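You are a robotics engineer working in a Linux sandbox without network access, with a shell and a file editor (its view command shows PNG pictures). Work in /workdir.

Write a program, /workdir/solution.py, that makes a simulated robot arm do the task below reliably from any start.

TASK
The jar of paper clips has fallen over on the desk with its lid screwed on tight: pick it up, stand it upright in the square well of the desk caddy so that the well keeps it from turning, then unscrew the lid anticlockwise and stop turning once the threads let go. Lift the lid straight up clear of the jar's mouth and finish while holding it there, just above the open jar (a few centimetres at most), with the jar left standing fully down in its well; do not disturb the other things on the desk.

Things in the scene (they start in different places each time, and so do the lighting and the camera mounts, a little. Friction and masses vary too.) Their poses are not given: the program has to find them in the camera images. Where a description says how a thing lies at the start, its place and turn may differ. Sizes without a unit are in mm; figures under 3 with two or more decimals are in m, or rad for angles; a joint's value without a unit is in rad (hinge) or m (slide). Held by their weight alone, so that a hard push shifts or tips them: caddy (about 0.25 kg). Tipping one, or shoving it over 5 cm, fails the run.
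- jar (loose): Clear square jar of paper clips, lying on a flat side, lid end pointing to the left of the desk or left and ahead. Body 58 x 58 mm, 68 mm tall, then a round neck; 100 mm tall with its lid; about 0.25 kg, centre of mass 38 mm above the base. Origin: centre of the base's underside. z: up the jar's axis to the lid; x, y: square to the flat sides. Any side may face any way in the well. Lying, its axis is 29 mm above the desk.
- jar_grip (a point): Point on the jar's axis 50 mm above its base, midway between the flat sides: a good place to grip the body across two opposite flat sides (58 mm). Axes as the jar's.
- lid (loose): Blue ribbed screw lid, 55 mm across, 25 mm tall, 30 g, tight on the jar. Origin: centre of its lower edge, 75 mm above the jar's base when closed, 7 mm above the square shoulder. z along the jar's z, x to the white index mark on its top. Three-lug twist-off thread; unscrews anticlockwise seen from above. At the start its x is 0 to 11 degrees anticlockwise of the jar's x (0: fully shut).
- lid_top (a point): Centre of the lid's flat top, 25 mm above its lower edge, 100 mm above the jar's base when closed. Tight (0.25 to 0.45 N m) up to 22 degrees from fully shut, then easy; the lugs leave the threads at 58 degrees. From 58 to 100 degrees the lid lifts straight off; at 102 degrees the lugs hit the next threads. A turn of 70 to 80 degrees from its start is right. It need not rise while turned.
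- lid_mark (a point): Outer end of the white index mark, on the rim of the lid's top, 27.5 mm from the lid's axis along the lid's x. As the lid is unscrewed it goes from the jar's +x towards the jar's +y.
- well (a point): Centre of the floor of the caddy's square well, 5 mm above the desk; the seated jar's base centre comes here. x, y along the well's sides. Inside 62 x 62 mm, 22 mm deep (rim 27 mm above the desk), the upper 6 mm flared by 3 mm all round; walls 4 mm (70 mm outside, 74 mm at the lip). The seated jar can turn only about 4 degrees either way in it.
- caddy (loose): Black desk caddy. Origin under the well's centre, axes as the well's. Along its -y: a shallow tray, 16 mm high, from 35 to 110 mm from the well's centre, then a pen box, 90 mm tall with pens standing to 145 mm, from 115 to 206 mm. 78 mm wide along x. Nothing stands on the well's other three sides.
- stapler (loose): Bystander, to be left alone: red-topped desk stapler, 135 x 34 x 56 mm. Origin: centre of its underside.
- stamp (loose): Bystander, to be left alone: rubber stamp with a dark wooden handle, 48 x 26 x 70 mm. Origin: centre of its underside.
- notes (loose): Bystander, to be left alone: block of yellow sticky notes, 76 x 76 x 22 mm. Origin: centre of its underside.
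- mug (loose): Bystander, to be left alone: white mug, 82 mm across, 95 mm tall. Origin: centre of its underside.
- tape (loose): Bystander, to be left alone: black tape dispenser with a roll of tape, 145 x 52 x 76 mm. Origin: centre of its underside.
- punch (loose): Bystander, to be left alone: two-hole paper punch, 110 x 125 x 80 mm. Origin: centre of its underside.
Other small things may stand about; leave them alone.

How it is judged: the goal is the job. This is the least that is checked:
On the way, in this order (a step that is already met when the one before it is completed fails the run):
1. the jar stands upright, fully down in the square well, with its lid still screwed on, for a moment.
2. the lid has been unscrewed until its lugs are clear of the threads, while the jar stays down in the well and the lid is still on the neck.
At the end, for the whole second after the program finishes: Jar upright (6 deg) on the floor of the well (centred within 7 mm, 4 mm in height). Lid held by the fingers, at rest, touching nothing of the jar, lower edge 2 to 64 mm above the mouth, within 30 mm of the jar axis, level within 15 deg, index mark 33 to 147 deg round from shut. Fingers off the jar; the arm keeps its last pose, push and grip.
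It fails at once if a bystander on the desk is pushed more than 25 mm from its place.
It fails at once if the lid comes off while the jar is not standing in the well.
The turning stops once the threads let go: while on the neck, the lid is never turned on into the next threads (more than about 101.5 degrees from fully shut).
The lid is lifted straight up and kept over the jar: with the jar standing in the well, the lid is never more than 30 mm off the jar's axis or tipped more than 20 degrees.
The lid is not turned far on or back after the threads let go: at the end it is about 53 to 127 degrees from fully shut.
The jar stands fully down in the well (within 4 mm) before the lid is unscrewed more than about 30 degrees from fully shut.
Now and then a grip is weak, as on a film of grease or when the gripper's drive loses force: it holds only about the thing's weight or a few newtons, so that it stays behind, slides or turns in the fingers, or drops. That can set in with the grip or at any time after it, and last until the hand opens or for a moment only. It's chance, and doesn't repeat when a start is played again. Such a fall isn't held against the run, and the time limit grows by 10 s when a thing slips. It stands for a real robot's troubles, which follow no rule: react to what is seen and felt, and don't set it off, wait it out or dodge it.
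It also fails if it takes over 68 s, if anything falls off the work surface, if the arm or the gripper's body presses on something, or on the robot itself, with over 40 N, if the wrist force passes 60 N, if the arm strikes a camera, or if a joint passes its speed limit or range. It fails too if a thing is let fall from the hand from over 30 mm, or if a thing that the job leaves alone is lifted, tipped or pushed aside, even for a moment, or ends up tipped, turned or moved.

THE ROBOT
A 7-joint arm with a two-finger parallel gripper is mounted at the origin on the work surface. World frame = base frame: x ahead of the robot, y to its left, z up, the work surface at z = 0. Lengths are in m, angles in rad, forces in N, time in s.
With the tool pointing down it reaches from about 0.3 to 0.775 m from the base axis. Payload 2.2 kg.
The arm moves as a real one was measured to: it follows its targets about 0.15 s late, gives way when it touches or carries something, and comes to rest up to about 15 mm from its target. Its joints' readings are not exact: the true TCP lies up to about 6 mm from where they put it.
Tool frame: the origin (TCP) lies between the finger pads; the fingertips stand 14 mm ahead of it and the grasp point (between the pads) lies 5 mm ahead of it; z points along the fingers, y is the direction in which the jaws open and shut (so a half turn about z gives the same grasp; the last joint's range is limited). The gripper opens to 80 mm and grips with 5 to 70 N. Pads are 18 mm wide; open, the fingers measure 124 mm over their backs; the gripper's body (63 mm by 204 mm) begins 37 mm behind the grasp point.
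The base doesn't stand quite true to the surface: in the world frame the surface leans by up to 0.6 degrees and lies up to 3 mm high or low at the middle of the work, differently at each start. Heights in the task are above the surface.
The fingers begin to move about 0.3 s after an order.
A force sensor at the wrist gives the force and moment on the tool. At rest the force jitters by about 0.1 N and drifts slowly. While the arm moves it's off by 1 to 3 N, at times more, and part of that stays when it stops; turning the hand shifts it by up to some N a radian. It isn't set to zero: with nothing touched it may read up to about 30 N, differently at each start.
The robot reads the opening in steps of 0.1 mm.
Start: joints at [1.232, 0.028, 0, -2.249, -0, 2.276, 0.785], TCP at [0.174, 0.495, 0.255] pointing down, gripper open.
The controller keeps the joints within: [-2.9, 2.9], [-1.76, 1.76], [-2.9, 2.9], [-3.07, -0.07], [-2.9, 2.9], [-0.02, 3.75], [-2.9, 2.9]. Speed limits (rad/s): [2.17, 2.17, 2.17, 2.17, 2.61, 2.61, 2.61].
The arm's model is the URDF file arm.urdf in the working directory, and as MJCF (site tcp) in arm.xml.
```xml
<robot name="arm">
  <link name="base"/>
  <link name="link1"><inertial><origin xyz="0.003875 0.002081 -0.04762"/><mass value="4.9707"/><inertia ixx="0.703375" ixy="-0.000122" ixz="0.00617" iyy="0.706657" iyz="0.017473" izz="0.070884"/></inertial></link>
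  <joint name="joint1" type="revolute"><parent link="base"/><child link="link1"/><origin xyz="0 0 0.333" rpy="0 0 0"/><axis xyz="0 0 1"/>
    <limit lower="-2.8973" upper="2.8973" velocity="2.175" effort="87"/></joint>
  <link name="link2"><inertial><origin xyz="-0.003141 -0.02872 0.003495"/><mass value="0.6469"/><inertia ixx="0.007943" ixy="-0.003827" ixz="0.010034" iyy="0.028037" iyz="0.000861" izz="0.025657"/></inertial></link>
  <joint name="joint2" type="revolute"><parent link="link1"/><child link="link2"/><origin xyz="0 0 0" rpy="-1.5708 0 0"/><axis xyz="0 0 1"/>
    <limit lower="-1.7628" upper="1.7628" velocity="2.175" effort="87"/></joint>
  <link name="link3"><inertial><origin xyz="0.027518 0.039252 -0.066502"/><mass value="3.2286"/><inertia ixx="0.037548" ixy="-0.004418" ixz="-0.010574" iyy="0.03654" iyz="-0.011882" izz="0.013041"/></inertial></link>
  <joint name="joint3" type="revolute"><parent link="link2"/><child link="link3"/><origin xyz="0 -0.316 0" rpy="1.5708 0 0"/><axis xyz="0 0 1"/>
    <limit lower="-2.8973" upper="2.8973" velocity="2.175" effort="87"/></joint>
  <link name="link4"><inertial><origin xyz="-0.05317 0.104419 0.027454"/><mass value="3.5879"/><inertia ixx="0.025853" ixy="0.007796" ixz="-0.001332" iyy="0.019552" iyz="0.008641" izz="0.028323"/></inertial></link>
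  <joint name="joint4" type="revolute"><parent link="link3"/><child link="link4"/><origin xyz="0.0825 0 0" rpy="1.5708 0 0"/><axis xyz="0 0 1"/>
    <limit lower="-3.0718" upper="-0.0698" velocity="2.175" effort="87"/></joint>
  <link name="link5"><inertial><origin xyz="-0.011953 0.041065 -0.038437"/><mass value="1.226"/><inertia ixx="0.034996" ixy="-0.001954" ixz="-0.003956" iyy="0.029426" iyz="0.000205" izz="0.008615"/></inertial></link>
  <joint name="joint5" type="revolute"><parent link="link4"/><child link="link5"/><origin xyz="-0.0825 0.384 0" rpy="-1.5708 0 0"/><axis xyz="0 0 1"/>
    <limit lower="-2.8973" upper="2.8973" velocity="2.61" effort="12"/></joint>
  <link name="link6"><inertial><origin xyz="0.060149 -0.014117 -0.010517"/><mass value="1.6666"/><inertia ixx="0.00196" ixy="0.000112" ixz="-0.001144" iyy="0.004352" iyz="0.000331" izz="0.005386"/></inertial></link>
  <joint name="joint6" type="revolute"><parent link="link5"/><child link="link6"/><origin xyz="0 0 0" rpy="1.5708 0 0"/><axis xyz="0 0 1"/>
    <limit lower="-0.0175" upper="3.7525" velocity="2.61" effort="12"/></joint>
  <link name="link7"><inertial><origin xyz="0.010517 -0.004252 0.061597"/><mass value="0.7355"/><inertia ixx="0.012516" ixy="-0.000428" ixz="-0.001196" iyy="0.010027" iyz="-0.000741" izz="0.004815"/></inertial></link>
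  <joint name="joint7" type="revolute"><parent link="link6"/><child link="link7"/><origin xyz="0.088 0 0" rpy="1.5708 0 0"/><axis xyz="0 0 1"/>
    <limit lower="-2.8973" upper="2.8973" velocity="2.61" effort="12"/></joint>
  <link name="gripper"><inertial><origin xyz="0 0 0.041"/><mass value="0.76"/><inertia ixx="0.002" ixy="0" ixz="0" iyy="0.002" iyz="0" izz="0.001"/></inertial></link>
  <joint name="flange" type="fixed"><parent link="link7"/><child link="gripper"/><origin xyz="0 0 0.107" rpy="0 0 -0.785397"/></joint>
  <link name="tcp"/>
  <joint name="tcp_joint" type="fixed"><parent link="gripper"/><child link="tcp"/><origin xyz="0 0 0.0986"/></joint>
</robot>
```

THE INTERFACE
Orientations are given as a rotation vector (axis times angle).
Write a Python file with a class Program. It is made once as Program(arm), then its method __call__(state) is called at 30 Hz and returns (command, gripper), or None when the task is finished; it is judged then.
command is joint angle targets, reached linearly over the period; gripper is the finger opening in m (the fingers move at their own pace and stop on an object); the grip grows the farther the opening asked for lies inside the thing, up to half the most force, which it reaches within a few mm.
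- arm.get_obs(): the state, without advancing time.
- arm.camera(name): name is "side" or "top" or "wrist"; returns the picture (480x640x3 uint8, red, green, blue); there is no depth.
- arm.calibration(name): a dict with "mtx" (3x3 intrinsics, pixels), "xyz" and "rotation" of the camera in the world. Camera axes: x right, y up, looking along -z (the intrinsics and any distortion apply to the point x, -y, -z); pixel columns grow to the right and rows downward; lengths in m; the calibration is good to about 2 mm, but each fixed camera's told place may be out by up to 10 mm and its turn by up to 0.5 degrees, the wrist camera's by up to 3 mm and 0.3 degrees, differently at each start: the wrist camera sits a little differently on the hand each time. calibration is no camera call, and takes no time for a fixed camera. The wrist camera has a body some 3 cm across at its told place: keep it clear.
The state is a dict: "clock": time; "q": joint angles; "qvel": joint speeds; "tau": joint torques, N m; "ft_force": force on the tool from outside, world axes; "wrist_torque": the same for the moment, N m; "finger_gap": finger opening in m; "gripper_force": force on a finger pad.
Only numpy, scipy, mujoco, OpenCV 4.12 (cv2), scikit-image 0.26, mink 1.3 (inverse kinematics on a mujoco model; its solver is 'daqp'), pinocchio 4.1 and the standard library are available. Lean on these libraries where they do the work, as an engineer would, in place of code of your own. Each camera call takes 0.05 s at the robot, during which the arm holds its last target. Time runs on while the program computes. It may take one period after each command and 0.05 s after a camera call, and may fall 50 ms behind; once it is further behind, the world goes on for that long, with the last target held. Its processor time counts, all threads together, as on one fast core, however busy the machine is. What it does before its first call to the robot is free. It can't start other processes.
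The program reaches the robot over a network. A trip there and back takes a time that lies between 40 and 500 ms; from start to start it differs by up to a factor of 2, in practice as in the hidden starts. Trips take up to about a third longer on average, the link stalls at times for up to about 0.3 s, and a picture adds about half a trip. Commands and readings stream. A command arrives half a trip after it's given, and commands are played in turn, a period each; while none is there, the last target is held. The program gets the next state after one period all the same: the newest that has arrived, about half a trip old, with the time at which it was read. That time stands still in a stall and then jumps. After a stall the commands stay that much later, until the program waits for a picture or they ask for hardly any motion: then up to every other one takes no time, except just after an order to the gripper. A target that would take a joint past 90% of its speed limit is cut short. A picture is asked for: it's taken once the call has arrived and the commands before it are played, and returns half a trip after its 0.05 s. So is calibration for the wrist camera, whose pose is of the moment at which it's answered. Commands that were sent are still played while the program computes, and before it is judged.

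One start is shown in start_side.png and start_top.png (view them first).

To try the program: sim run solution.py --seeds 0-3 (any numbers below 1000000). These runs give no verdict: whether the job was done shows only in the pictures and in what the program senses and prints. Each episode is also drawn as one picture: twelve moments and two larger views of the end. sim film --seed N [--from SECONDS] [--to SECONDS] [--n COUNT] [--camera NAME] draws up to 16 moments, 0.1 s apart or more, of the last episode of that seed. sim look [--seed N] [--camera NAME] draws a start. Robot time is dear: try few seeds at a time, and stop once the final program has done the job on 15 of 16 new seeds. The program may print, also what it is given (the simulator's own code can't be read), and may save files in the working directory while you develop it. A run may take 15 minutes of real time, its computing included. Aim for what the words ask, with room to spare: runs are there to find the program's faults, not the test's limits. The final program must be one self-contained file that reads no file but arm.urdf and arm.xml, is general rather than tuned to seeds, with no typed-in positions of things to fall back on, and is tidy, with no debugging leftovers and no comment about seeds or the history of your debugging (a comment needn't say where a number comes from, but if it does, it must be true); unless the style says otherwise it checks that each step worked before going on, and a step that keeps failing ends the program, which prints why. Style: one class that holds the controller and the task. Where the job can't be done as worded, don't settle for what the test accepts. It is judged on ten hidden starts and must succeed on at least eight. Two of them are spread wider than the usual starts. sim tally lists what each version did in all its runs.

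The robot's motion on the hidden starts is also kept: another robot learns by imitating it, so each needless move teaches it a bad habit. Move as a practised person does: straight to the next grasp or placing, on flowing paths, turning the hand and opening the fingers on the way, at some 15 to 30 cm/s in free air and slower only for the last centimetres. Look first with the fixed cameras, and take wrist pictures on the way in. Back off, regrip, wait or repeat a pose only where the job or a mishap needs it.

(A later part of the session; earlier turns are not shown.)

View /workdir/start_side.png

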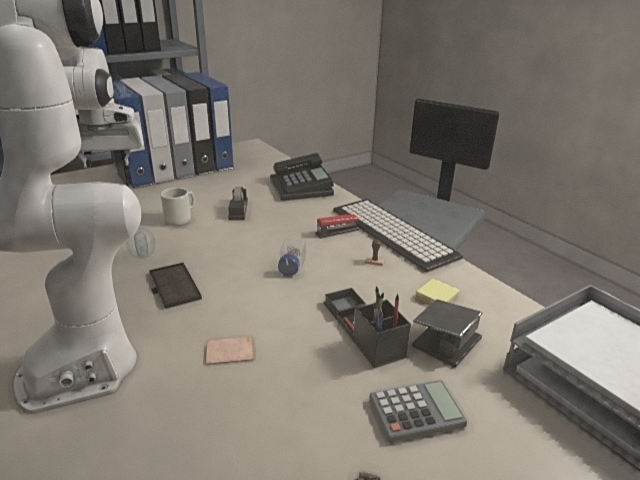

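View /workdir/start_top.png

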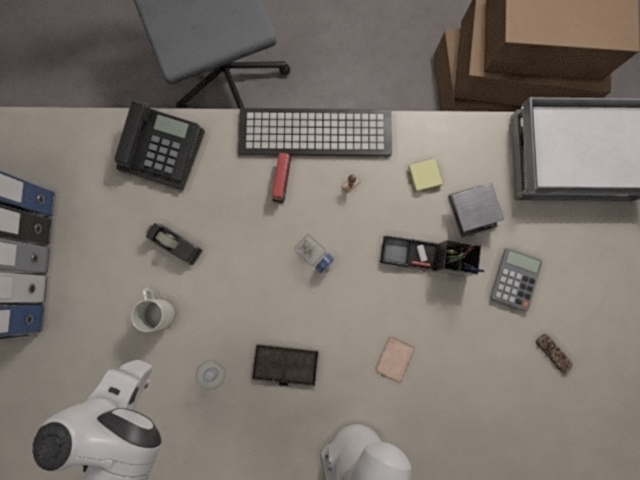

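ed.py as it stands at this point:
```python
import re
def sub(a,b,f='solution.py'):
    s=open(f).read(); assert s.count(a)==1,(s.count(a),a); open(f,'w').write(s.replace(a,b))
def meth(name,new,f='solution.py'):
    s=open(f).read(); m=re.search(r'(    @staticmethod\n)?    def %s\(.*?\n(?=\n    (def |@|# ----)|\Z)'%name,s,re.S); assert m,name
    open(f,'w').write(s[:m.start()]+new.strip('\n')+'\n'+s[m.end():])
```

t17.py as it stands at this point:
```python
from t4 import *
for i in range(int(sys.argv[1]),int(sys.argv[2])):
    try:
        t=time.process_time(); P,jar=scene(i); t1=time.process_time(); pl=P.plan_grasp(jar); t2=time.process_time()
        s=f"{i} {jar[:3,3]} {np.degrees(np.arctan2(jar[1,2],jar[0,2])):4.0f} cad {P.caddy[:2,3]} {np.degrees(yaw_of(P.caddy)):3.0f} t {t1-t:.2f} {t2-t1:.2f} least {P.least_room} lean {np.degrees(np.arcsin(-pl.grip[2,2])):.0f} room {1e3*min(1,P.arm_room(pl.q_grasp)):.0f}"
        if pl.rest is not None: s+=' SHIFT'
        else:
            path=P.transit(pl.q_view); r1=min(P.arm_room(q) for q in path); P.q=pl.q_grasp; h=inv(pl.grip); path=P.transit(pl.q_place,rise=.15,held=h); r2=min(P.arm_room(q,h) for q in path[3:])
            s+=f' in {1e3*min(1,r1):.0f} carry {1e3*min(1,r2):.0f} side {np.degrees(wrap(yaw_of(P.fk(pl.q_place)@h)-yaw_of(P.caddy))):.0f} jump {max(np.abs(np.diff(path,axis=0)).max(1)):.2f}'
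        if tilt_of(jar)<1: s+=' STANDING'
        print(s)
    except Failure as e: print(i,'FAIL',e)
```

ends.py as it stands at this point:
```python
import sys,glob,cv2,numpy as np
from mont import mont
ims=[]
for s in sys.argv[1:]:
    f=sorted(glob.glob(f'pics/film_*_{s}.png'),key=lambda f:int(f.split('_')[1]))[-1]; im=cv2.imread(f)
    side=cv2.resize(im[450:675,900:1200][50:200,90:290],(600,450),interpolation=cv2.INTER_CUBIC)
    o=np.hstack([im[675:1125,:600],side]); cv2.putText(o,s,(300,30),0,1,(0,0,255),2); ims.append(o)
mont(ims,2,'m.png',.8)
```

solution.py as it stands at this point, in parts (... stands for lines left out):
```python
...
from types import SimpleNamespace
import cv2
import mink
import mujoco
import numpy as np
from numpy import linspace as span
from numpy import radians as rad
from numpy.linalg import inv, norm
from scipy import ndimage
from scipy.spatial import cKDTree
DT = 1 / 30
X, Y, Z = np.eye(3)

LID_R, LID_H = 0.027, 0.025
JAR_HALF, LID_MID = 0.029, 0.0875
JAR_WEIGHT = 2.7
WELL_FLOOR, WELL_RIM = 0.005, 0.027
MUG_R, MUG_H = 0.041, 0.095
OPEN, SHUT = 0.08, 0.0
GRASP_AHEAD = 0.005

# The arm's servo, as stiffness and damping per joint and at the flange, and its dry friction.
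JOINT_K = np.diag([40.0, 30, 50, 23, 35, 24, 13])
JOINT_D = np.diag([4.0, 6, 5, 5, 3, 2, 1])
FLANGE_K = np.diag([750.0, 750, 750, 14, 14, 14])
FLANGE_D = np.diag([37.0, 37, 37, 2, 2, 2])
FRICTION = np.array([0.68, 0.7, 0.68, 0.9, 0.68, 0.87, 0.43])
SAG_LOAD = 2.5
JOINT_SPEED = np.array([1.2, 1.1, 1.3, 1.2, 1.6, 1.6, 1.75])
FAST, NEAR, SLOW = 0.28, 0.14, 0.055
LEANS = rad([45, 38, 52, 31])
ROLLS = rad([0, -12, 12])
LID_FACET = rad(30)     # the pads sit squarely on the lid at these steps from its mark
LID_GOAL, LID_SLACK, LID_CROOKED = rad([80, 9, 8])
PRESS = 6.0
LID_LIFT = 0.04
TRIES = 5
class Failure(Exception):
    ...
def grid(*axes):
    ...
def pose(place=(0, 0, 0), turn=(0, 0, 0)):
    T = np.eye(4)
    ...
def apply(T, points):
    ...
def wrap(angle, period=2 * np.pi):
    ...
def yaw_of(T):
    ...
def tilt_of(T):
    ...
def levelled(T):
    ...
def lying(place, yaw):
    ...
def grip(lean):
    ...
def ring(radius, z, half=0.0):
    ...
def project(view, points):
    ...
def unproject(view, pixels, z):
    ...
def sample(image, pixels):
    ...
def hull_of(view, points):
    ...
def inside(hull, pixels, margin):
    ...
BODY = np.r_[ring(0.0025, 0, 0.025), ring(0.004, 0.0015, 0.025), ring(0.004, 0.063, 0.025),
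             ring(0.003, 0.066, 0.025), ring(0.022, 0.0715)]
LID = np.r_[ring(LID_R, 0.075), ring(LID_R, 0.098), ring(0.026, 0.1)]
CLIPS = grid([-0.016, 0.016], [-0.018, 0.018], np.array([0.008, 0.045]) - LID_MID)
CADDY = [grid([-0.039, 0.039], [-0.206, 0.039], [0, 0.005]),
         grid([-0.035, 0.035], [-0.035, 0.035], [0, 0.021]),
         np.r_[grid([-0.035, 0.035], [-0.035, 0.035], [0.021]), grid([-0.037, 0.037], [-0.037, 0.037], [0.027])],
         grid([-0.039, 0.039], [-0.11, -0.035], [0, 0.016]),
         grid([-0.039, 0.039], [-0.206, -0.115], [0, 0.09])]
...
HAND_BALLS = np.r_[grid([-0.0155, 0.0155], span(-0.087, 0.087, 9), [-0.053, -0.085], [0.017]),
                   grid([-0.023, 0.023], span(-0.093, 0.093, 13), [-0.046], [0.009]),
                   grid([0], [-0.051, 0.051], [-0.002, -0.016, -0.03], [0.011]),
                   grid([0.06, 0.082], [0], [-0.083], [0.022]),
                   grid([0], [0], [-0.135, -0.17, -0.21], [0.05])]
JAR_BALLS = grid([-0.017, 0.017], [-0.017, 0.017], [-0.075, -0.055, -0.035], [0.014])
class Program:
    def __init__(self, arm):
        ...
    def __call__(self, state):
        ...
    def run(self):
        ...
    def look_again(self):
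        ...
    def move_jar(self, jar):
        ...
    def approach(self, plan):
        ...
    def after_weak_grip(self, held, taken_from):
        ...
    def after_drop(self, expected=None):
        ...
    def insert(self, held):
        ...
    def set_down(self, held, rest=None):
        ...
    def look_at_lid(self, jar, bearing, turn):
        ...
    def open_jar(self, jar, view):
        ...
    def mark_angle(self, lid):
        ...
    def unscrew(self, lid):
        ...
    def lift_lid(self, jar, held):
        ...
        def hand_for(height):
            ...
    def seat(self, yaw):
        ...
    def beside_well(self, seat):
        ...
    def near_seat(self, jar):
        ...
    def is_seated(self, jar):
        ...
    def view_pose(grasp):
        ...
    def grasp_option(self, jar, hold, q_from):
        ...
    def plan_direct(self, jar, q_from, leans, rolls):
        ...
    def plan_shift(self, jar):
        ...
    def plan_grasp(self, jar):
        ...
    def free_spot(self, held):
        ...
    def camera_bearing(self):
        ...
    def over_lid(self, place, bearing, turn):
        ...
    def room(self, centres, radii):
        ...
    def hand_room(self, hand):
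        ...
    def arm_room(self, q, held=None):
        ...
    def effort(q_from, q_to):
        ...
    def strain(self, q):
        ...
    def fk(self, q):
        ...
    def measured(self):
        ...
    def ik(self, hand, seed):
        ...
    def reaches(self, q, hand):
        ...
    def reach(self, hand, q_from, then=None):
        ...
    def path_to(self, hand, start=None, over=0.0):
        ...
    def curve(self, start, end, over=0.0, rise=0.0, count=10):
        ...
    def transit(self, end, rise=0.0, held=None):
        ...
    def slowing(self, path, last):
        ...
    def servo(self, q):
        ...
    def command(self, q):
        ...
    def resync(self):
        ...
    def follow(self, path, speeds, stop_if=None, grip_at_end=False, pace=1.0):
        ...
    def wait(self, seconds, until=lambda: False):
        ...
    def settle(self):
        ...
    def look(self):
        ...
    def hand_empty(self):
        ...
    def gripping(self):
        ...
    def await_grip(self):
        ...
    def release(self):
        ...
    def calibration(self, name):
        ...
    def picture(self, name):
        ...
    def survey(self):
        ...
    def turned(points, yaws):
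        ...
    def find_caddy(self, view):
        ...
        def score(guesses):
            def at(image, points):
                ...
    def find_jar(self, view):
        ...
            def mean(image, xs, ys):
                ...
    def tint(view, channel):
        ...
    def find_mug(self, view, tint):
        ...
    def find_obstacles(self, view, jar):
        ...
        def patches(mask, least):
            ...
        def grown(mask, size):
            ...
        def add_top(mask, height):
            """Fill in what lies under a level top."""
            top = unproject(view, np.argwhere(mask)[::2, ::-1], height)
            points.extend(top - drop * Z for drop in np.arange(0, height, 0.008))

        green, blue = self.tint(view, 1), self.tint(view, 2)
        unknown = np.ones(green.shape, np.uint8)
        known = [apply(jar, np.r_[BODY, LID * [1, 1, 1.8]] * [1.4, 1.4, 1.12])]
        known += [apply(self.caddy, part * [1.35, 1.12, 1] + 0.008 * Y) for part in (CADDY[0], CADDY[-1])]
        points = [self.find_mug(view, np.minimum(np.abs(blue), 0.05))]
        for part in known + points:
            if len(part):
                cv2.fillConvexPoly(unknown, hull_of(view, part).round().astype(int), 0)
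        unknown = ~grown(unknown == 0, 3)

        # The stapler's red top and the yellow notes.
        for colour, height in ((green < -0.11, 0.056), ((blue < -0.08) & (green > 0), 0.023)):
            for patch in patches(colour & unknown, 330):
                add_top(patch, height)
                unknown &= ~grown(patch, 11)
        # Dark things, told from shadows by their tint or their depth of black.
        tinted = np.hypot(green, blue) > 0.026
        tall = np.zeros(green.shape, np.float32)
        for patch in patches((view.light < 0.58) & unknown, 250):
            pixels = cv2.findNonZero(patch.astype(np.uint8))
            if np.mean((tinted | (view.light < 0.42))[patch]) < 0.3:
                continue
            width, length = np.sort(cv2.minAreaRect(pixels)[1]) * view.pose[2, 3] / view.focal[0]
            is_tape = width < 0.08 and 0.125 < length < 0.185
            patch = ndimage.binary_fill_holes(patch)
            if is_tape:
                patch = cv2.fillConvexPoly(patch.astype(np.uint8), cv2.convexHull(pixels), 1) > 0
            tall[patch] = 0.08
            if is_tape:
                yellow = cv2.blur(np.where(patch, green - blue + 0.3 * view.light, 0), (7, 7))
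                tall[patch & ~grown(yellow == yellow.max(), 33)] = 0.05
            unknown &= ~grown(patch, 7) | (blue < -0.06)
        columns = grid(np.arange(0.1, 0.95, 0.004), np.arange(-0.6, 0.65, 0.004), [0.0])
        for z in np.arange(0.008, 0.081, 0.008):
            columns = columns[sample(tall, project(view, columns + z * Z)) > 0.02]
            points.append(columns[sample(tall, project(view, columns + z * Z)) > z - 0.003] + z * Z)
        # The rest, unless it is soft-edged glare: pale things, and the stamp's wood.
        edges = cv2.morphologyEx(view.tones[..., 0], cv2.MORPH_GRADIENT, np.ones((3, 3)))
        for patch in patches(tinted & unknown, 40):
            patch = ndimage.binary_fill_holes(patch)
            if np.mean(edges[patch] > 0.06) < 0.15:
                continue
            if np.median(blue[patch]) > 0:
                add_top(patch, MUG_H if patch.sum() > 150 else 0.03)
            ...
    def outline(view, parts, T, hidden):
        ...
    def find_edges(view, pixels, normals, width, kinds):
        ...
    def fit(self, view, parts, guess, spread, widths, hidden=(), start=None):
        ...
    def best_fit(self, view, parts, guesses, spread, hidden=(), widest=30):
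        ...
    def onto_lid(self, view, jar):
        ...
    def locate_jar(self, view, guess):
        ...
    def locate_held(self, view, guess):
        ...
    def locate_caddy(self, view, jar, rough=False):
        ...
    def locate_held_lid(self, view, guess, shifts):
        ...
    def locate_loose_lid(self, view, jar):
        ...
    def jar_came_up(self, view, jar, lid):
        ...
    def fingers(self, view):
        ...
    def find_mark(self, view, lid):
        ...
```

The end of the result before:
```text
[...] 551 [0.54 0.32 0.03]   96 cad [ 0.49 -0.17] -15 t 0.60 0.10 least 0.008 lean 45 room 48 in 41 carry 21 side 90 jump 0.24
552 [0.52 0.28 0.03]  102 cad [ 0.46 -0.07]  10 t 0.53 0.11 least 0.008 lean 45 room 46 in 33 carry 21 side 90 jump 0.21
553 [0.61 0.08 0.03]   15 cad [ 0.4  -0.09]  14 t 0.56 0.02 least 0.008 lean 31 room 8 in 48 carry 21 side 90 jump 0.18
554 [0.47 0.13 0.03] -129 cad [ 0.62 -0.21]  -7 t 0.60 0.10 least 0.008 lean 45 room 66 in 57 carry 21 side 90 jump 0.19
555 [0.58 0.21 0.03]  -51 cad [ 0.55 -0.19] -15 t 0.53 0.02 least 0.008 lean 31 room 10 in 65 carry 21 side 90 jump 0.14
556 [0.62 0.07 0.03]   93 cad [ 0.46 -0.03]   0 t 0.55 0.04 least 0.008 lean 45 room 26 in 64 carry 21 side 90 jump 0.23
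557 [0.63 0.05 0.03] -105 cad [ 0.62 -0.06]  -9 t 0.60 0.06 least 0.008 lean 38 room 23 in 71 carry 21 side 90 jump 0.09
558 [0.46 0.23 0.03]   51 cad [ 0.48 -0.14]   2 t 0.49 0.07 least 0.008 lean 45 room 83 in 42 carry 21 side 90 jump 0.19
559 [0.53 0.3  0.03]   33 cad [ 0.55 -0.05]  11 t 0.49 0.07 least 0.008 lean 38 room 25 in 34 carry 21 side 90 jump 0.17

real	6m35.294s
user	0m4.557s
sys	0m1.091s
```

```bash
cd /workdir && python - <<'E'
from ed import *
sub("add_top(patch, MUG_H if patch.sum() > 150 else 0.03)","add_top(patch, PUNCH_H if patch.sum() > 150 else 0.03)")
sub("tall[patch] = 0.08","tall[patch] = PUNCH_H")
sub("MUG_R, MUG_H = 0.041, 0.095","MUG_R, MUG_H, PUNCH_H = 0.041, 0.095, 0.08")
E
python t17.py 302 303; sed -n 22,56p solution.py; sed -n 325,420p solution.py
```

```text
302 [0.46 0.2  0.03] -171 cad [ 0.66 -0.15]  16 t 0.65 0.14 least 0.008 lean 45 room 69 in 47 carry 21 side 90 jump 0.24

DT = 1 / 30
X, Y, Z = np.eye(3)

LID_R, LID_H = 0.027, 0.025
JAR_HALF, LID_MID = 0.029, 0.0875
JAR_WEIGHT = 2.7
WELL_FLOOR, WELL_RIM = 0.005, 0.027
MUG_R, MUG_H, PUNCH_H = 0.041, 0.095, 0.08
OPEN, SHUT = 0.08, 0.0
GRASP_AHEAD = 0.005

# The arm's servo, as stiffness and damping per joint and at the flange, and its dry friction.
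JOINT_K = np.diag([40.0, 30, 50, 23, 35, 24, 13])
JOINT_D = np.diag([4.0, 6, 5, 5, 3, 2, 1])
FLANGE_K = np.diag([750.0, 750, 750, 14, 14, 14])
FLANGE_D = np.diag([37.0, 37, 37, 2, 2, 2])
FRICTION = np.array([0.68, 0.7, 0.68, 0.9, 0.68, 0.87, 0.43])
SAG_LOAD = 2.5
JOINT_SPEED = np.array([1.2, 1.1, 1.3, 1.2, 1.6, 1.6, 1.75])
FAST, NEAR, SLOW = 0.28, 0.14, 0.055

LEANS = rad([45, 38, 52, 31])
ROLLS = rad([0, -12, 12])
LID_FACET = rad(30)     # the pads sit squarely on the lid at these steps from its mark
LID_GOAL, LID_SLACK, LID_CROOKED = rad([80, 9, 8])
PRESS = 6.0
LID_LIFT = 0.04
TRIES = 5


class Failure(Exception):
    """The job cannot be finished; the message says why."""


                print(f"The lid is turned {turned:.0f} degrees from shut and held above the open jar.")
                return
            yield from self.release()
            found, view = yield from self.look_at_lid(jar, self.camera_bearing(), 0)
            jar = found if found is not None and self.is_seated(found) else jar
            lid = self.locate_loose_lid(view, jar)
            if lid is None:
                raise Failure("the lid is no longer on the jar")
        raise Failure("the lid keeps slipping in the fingers")

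    def mark_angle(self, lid):
        """How far the lid's mark has come from fully shut, with the jar square in the well."""
        return wrap(yaw_of(lid) - yaw_of(self.caddy) - self.shut_angle)

    def unscrew(self, lid):
        """Grip the lid with its mark towards the camera and turn it until it is free.

        Returns the lid's pose in the hand, or None if the grip failed.
        """
        q_grip = self.over_lid(lid[:3, 3], yaw_of(lid), max(LID_GOAL - self.mark_angle(lid), 0))
        q_grip = self.ik(lid @ inv(levelled(lid)) @ self.fk(q_grip), q_grip)
        path = self.curve(self.q, q_grip, over=0.015)
        yield from self.follow(path, self.slowing(path, 0.012), grip_at_end=True)
        if not (yield from self.await_grip()):
            print("The fingers did not close on the lid.")
            return None
        held = inv(self.measured()) @ lid
        for _ in range(3):
            left = LID_GOAL - self.mark_angle(lid)
            if abs(left) < LID_SLACK or tilt_of(lid) > LID_CROOKED:
                return held
            self.wanted_load = -PRESS
            yield from self.follow([self.q, self.q - np.eye(7)[6] * left], FAST, pace=0.55)
            self.wanted_load = 0.0
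            view = yield from self.look()
            if not self.gripping():
                print("The grip on the lid has given way.")
                return None
            hand = self.measured()
            on_neck = levelled(pose((lid - hand @ held)[2, 3] * Z) @ hand @ held)
            lid = self.locate_held_lid(view, on_neck, np.outer(span(-0.0075, 0.0075, 11), hand[:3, 0]))
            self.locate_caddy(view, lid)
            lid = self.find_mark(view, lid)
            if lid is None or abs(LID_GOAL - self.mark_angle(lid)) > max(0.3 * abs(left), LID_SLACK):
                break
            held = inv(hand) @ lid
        print("The lid did not turn with the fingers.")
        return None

    def lift_lid(self, jar, held):
        """Raise the lid straight up and check that it came, firmly held, and that the jar did not."""
        def hand_for(height):
            lid = levelled(self.fk(self.q) @ held)
            lid[2, 3] = jar[2, 3] + height
            return lid @ inv(held)

        for _ in range(2):
            yield from self.follow(self.path_to(hand_for(LID_LIFT)), 0.09, stop_if=self.hand_empty)
            view = yield from self.look()
            if not self.gripping():
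                print("The grip on the lid has given way.")
                break
            hand = self.measured()
            if self.jar_came_up(view, jar, hand @ held):
                print("The jar came up with the lid.")
                break
            lid = self.locate_held_lid(view, hand @ held, np.outer(span(0.002, -0.018, 11), Z))
            if lid[2, 3] - jar[2, 3] > LID_LIFT - 0.01:
                return True
            print("The lid has slid down in the fingers.")
            held = inv(hand) @ lid
        rest_force = self.state["ft_force"][2]
        yield from self.follow(self.path_to(hand_for(0)), SLOW,
                               stop_if=lambda: self.hand_empty() or self.state["ft_force"][2] - rest_force > 5)
        return False

    # ---- Planning ----

    def seat(self, yaw):
        """The jar's pose in the well, turned as near to yaw as the well allows."""
        square = yaw + wrap(yaw_of(self.caddy) - yaw, np.pi / 2)
        return self.caddy @ pose((WELL_FLOOR + LID_MID) * Z, Z * (square - yaw_of(self.caddy)))

    def beside_well(self, seat):
        """The jar's pose from which the wrist camera sees both it and the well."""
        return seat @ pose([0.03, 0, WELL_RIM - WELL_FLOOR + 0.022])

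    def near_seat(self, jar):
        return norm((jar - self.seat(0))[:3, 3]) < 0.025 and tilt_of(jar) < rad(10)

    def is_seated(self, jar):
        offset = (jar - self.seat(0))[:3, 3]
        return norm(offset[:2]) < 0.008 and abs(offset[2]) < 0.009 and tilt_of(jar) < rad(6)

    @staticmethod
    def view_pose(grasp):
```

```bash
cd /workdir && python - <<'E'
from ed import *
sub("SAG_LOAD = 2.5\n","SAG_LOAD = 2.5          # the empty hand sags as if under this force\n")
sub("PRESS = 6.0\n","PRESS = 6.0             # holds the jar and the caddy down while the lid is turned\n")
E
sim run solution.py --seeds 412,470,545,553 | grep -v "drawn\|printed"; python ends.py 412 470 545 553; sim tally | tail -1
```

View /workdir/m.png

```text
seed 412: ran (32.15 s, 1.55 s of it while the program computed)
  peaks (forces smoothed over 0.04 s; joint_speed as a share of its limit): {'wrist_N': 7.8, 'joint_speed': 0.69}
    The grip on the jar has given way.
    The lid is turned 80 degrees from shut and held above the open jar.
seed 470: ran (21.48 s, 2.03 s of it while the program computed)
  peaks (forces smoothed over 0.04 s; joint_speed as a share of its limit): {'wrist_N': 9.92, 'joint_speed': 0.67}
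    The lid is turned 79 degrees from shut and held above the open jar.
seed 545: ran (23.37 s, 1.25 s of it while the program computed)
  peaks (forces smoothed over 0.04 s; joint_speed as a share of its limit): {'wrist_N': 9.34, 'joint_speed': 0.68}
    The lid is turned 78 degrees from shut and held above the open jar.
seed 553: ran (18.42 s, 1.18 s of it while the program computed)
  peaks (forces smoothed over 0.04 s; joint_speed as a share of its limit): {'wrist_N': 6.9, 'joint_speed': 0.68}
    The lid is turned 79 degrees from shut and held above the open jar.
4 run
version 22, solution.py as it stands: 4 runs, on seeds 412,470,545,553; peak wrist force 10 N, highest fall 2 mm, largest shift of a thing to be left alone 0 mm
```

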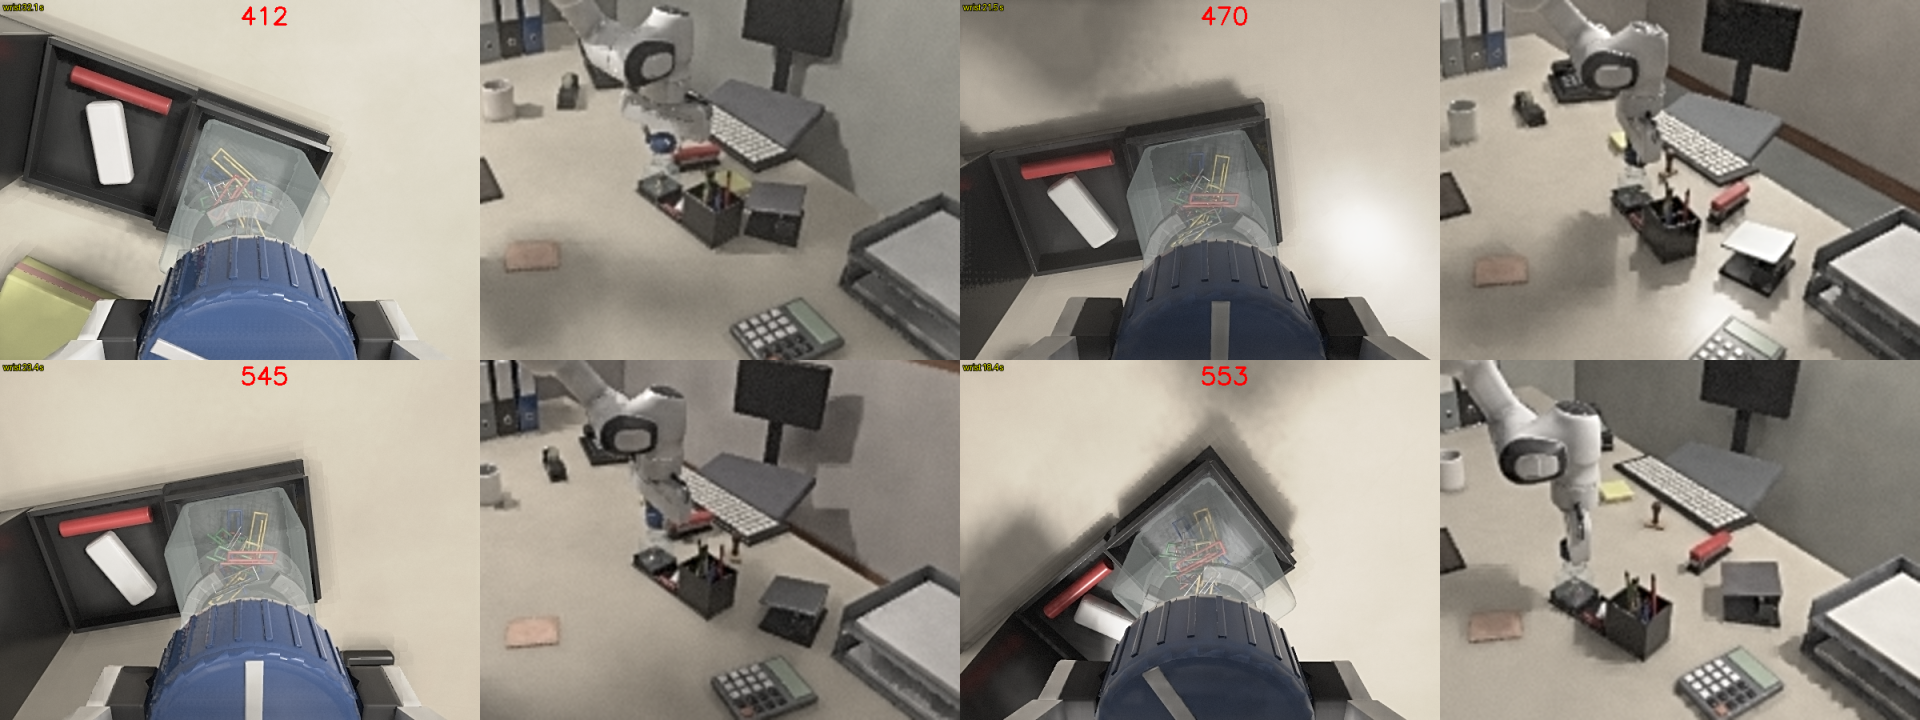

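```bash
cd /workdir && sim run solution.py --seeds 600-605 | grep -v "drawn\|printed"; python ends.py 600 601 602 603 604 605; sim tally | tail -1
```

View /workdir/m.png

```text
seed 600: ran (18.31 s, 1.16 s of it while the program computed)
  peaks (forces smoothed over 0.04 s; joint_speed as a share of its limit): {'wrist_N': 9.33, 'joint_speed': 0.68}
    The lid is turned 78 degrees from shut and held above the open jar.
seed 601: ran (17.55 s, 1.2 s of it while the program computed)
  peaks (forces smoothed over 0.04 s; joint_speed as a share of its limit): {'wrist_N': 11.33, 'joint_speed': 0.69}
    The lid is turned 78 degrees from shut and held above the open jar.
seed 602: ran (18.98 s, 1.3 s of it while the program computed)
  peaks (forces smoothed over 0.04 s; joint_speed as a share of its limit): {'wrist_N': 11.33, 'joint_speed': 0.65}
    The lid is turned 79 degrees from shut and held above the open jar.
seed 603: ran (17.6 s, 1.1 s of it while the program computed)
  peaks (forces smoothed over 0.04 s; joint_speed as a share of its limit): {'wrist_N': 7.37, 'joint_speed': 0.68}
    The lid is turned 79 degrees from shut and held above the open jar.
seed 604: ran (23.32 s, 1.39 s of it while the program computed)
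  peaks (forces smoothed over 0.04 s; joint_speed as a share of its limit): {'wrist_N': 7.42, 'joint_speed': 0.69}
    The grip on the jar has given way.
    The lid is turned 81 degrees from shut and held above the open jar.
seed 605: ran (17.99 s, 1.5 s of it while the program computed)
  peaks (forces smoothed over 0.04 s; joint_speed as a share of its limit): {'wrist_N': 8.04, 'joint_speed': 0.68}
    The lid is turned 80 degrees from shut and held above the open jar.
6 run
version 22, solution.py as it stands: 10 runs, on seeds 412,470,545,553,600-605; peak wrist force 11 N, highest fall 2 mm, largest shift of a thing to be left alone 0 mm
```

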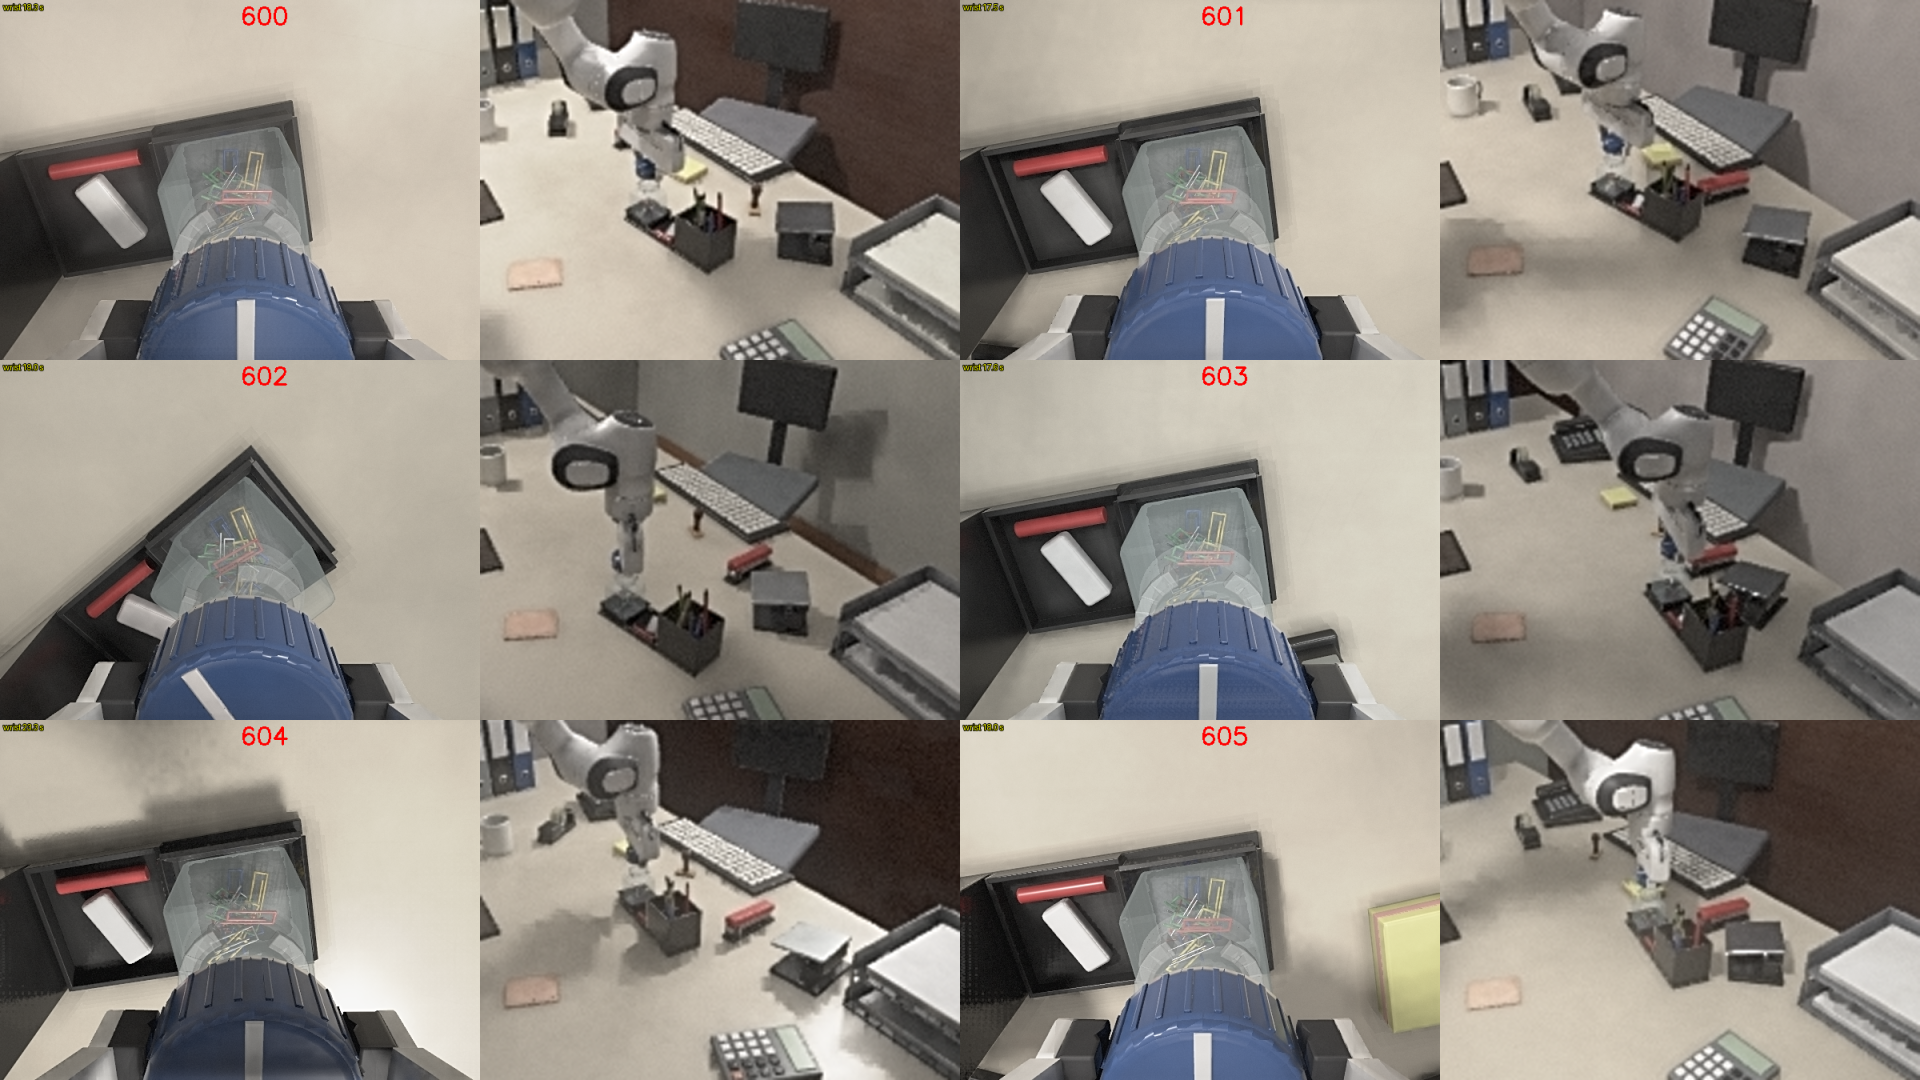

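```bash
cd /workdir && sim run solution.py --seeds 606-611 | grep -v "drawn\|printed"; python ends.py 606 607 608 609 610 611; sim tally
```

View /workdir/m.png

```text
seed 606: ran (23.56 s, 1.51 s of it while the program computed)
  peaks (forces smoothed over 0.04 s; joint_speed as a share of its limit): {'wrist_N': 10.08, 'joint_speed': 0.6}
    The grip on the jar has given way.
    The lid is turned 80 degrees from shut and held above the open jar.
seed 607: ran (24.62 s, 2.14 s of it while the program computed)
  peaks (forces smoothed over 0.04 s; joint_speed as a share of its limit): {'wrist_N': 5.58, 'joint_speed': 0.67}
    The lid is turned 82 degrees from shut and held above the open jar.
seed 608: ran (24.89 s, 1.45 s of it while the program computed)
  peaks (forces smoothed over 0.04 s; joint_speed as a share of its limit): {'wrist_N': 8.02, 'joint_speed': 0.68}
    The lid is turned 79 degrees from shut and held above the open jar.
seed 609: ran (30.79 s, 1.49 s of it while the program computed)
  peaks (forces smoothed over 0.04 s; joint_speed as a share of its limit): {'wrist_N': 6.89, 'joint_speed': 0.68}
    The grip on the jar has given way.
    The lid is turned 79 degrees from shut and held above the open jar.
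seed 610: ran (33.34 s, 1.71 s of it while the program computed)
  peaks (forces smoothed over 0.04 s; joint_speed as a share of its limit): {'wrist_N': 8.54, 'joint_speed': 0.69}
    The jar slipped out of the fingers.
    The lid is turned 80 degrees from shut and held above the open jar.
seed 611: ran (24.55 s, 1.27 s of it while the program computed)
  peaks (forces smoothed over 0.04 s; joint_speed as a share of its limit): {'wrist_N': 8.41, 'joint_speed': 0.67}
    The lid is turned 80 degrees from shut and held above the open jar.
6 run
versions 1-10: 17 runs
version 11, devf.py: 1 runs, on seeds 17; peak wrist force 5 N, highest fall 52 mm, largest shift of a thing to be left alone 0 mm
version 12, devf.py: 1 runs, on seeds 3; peak wrist force 27 N, highest fall 8 mm, largest shift of a thing to be left alone 0 mm
version 13, devf.py: 1 runs, on seeds 17; peak wrist force 8 N, highest fall 52 mm, largest shift of a thing to be left alone 0 mm
version 14, devf.py: 1 runs, on seeds 20; peak wrist force 11 N, highest fall 20 mm, largest shift of a thing to be left alone 0 mm
version 15, devf.py: 1 runs, on seeds 21; peak wrist force 8 N, highest fall 1 mm, largest shift of a thing to be left alone 0 mm
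version 16, devf.py: 1 runs, on seeds 22; peak wrist force 7 N, highest fall 0 mm, largest shift of a thing to be left alone 0 mm
version 17, devf.py: 1 runs, on seeds 23; peak wrist force 9 N, highest fall 2 mm, largest shift of a thing to be left alone 0 mm
version 18, solution.py: 4 runs, on seeds 100-103; peak wrist force 9 N, highest fall 0 mm, largest shift of a thing to be left alone 0 mm
version 19, solution.py: 5 runs, on seeds 103,200-203; peak wrist force 10 N, highest fall 0 mm, largest shift of a thing to be left alone 0 mm
version 20, dev.py: 1 runs, on seeds 203; peak wrist force 8 N, highest fall 0 mm, largest shift of a thing to be left alone 0 mm
version 21, solution.py: 6 runs, on seeds 300-305; peak wrist force 9 N, highest fall 1 mm, largest shift of a thing to be left alone 0 mm
version 22, solution.py as it stands: 16 runs, on seeds 412,470,545,553,600-611; peak wrist force 11 N, highest fall 3 mm, largest shift of a thing to be left alone 0 mm
```

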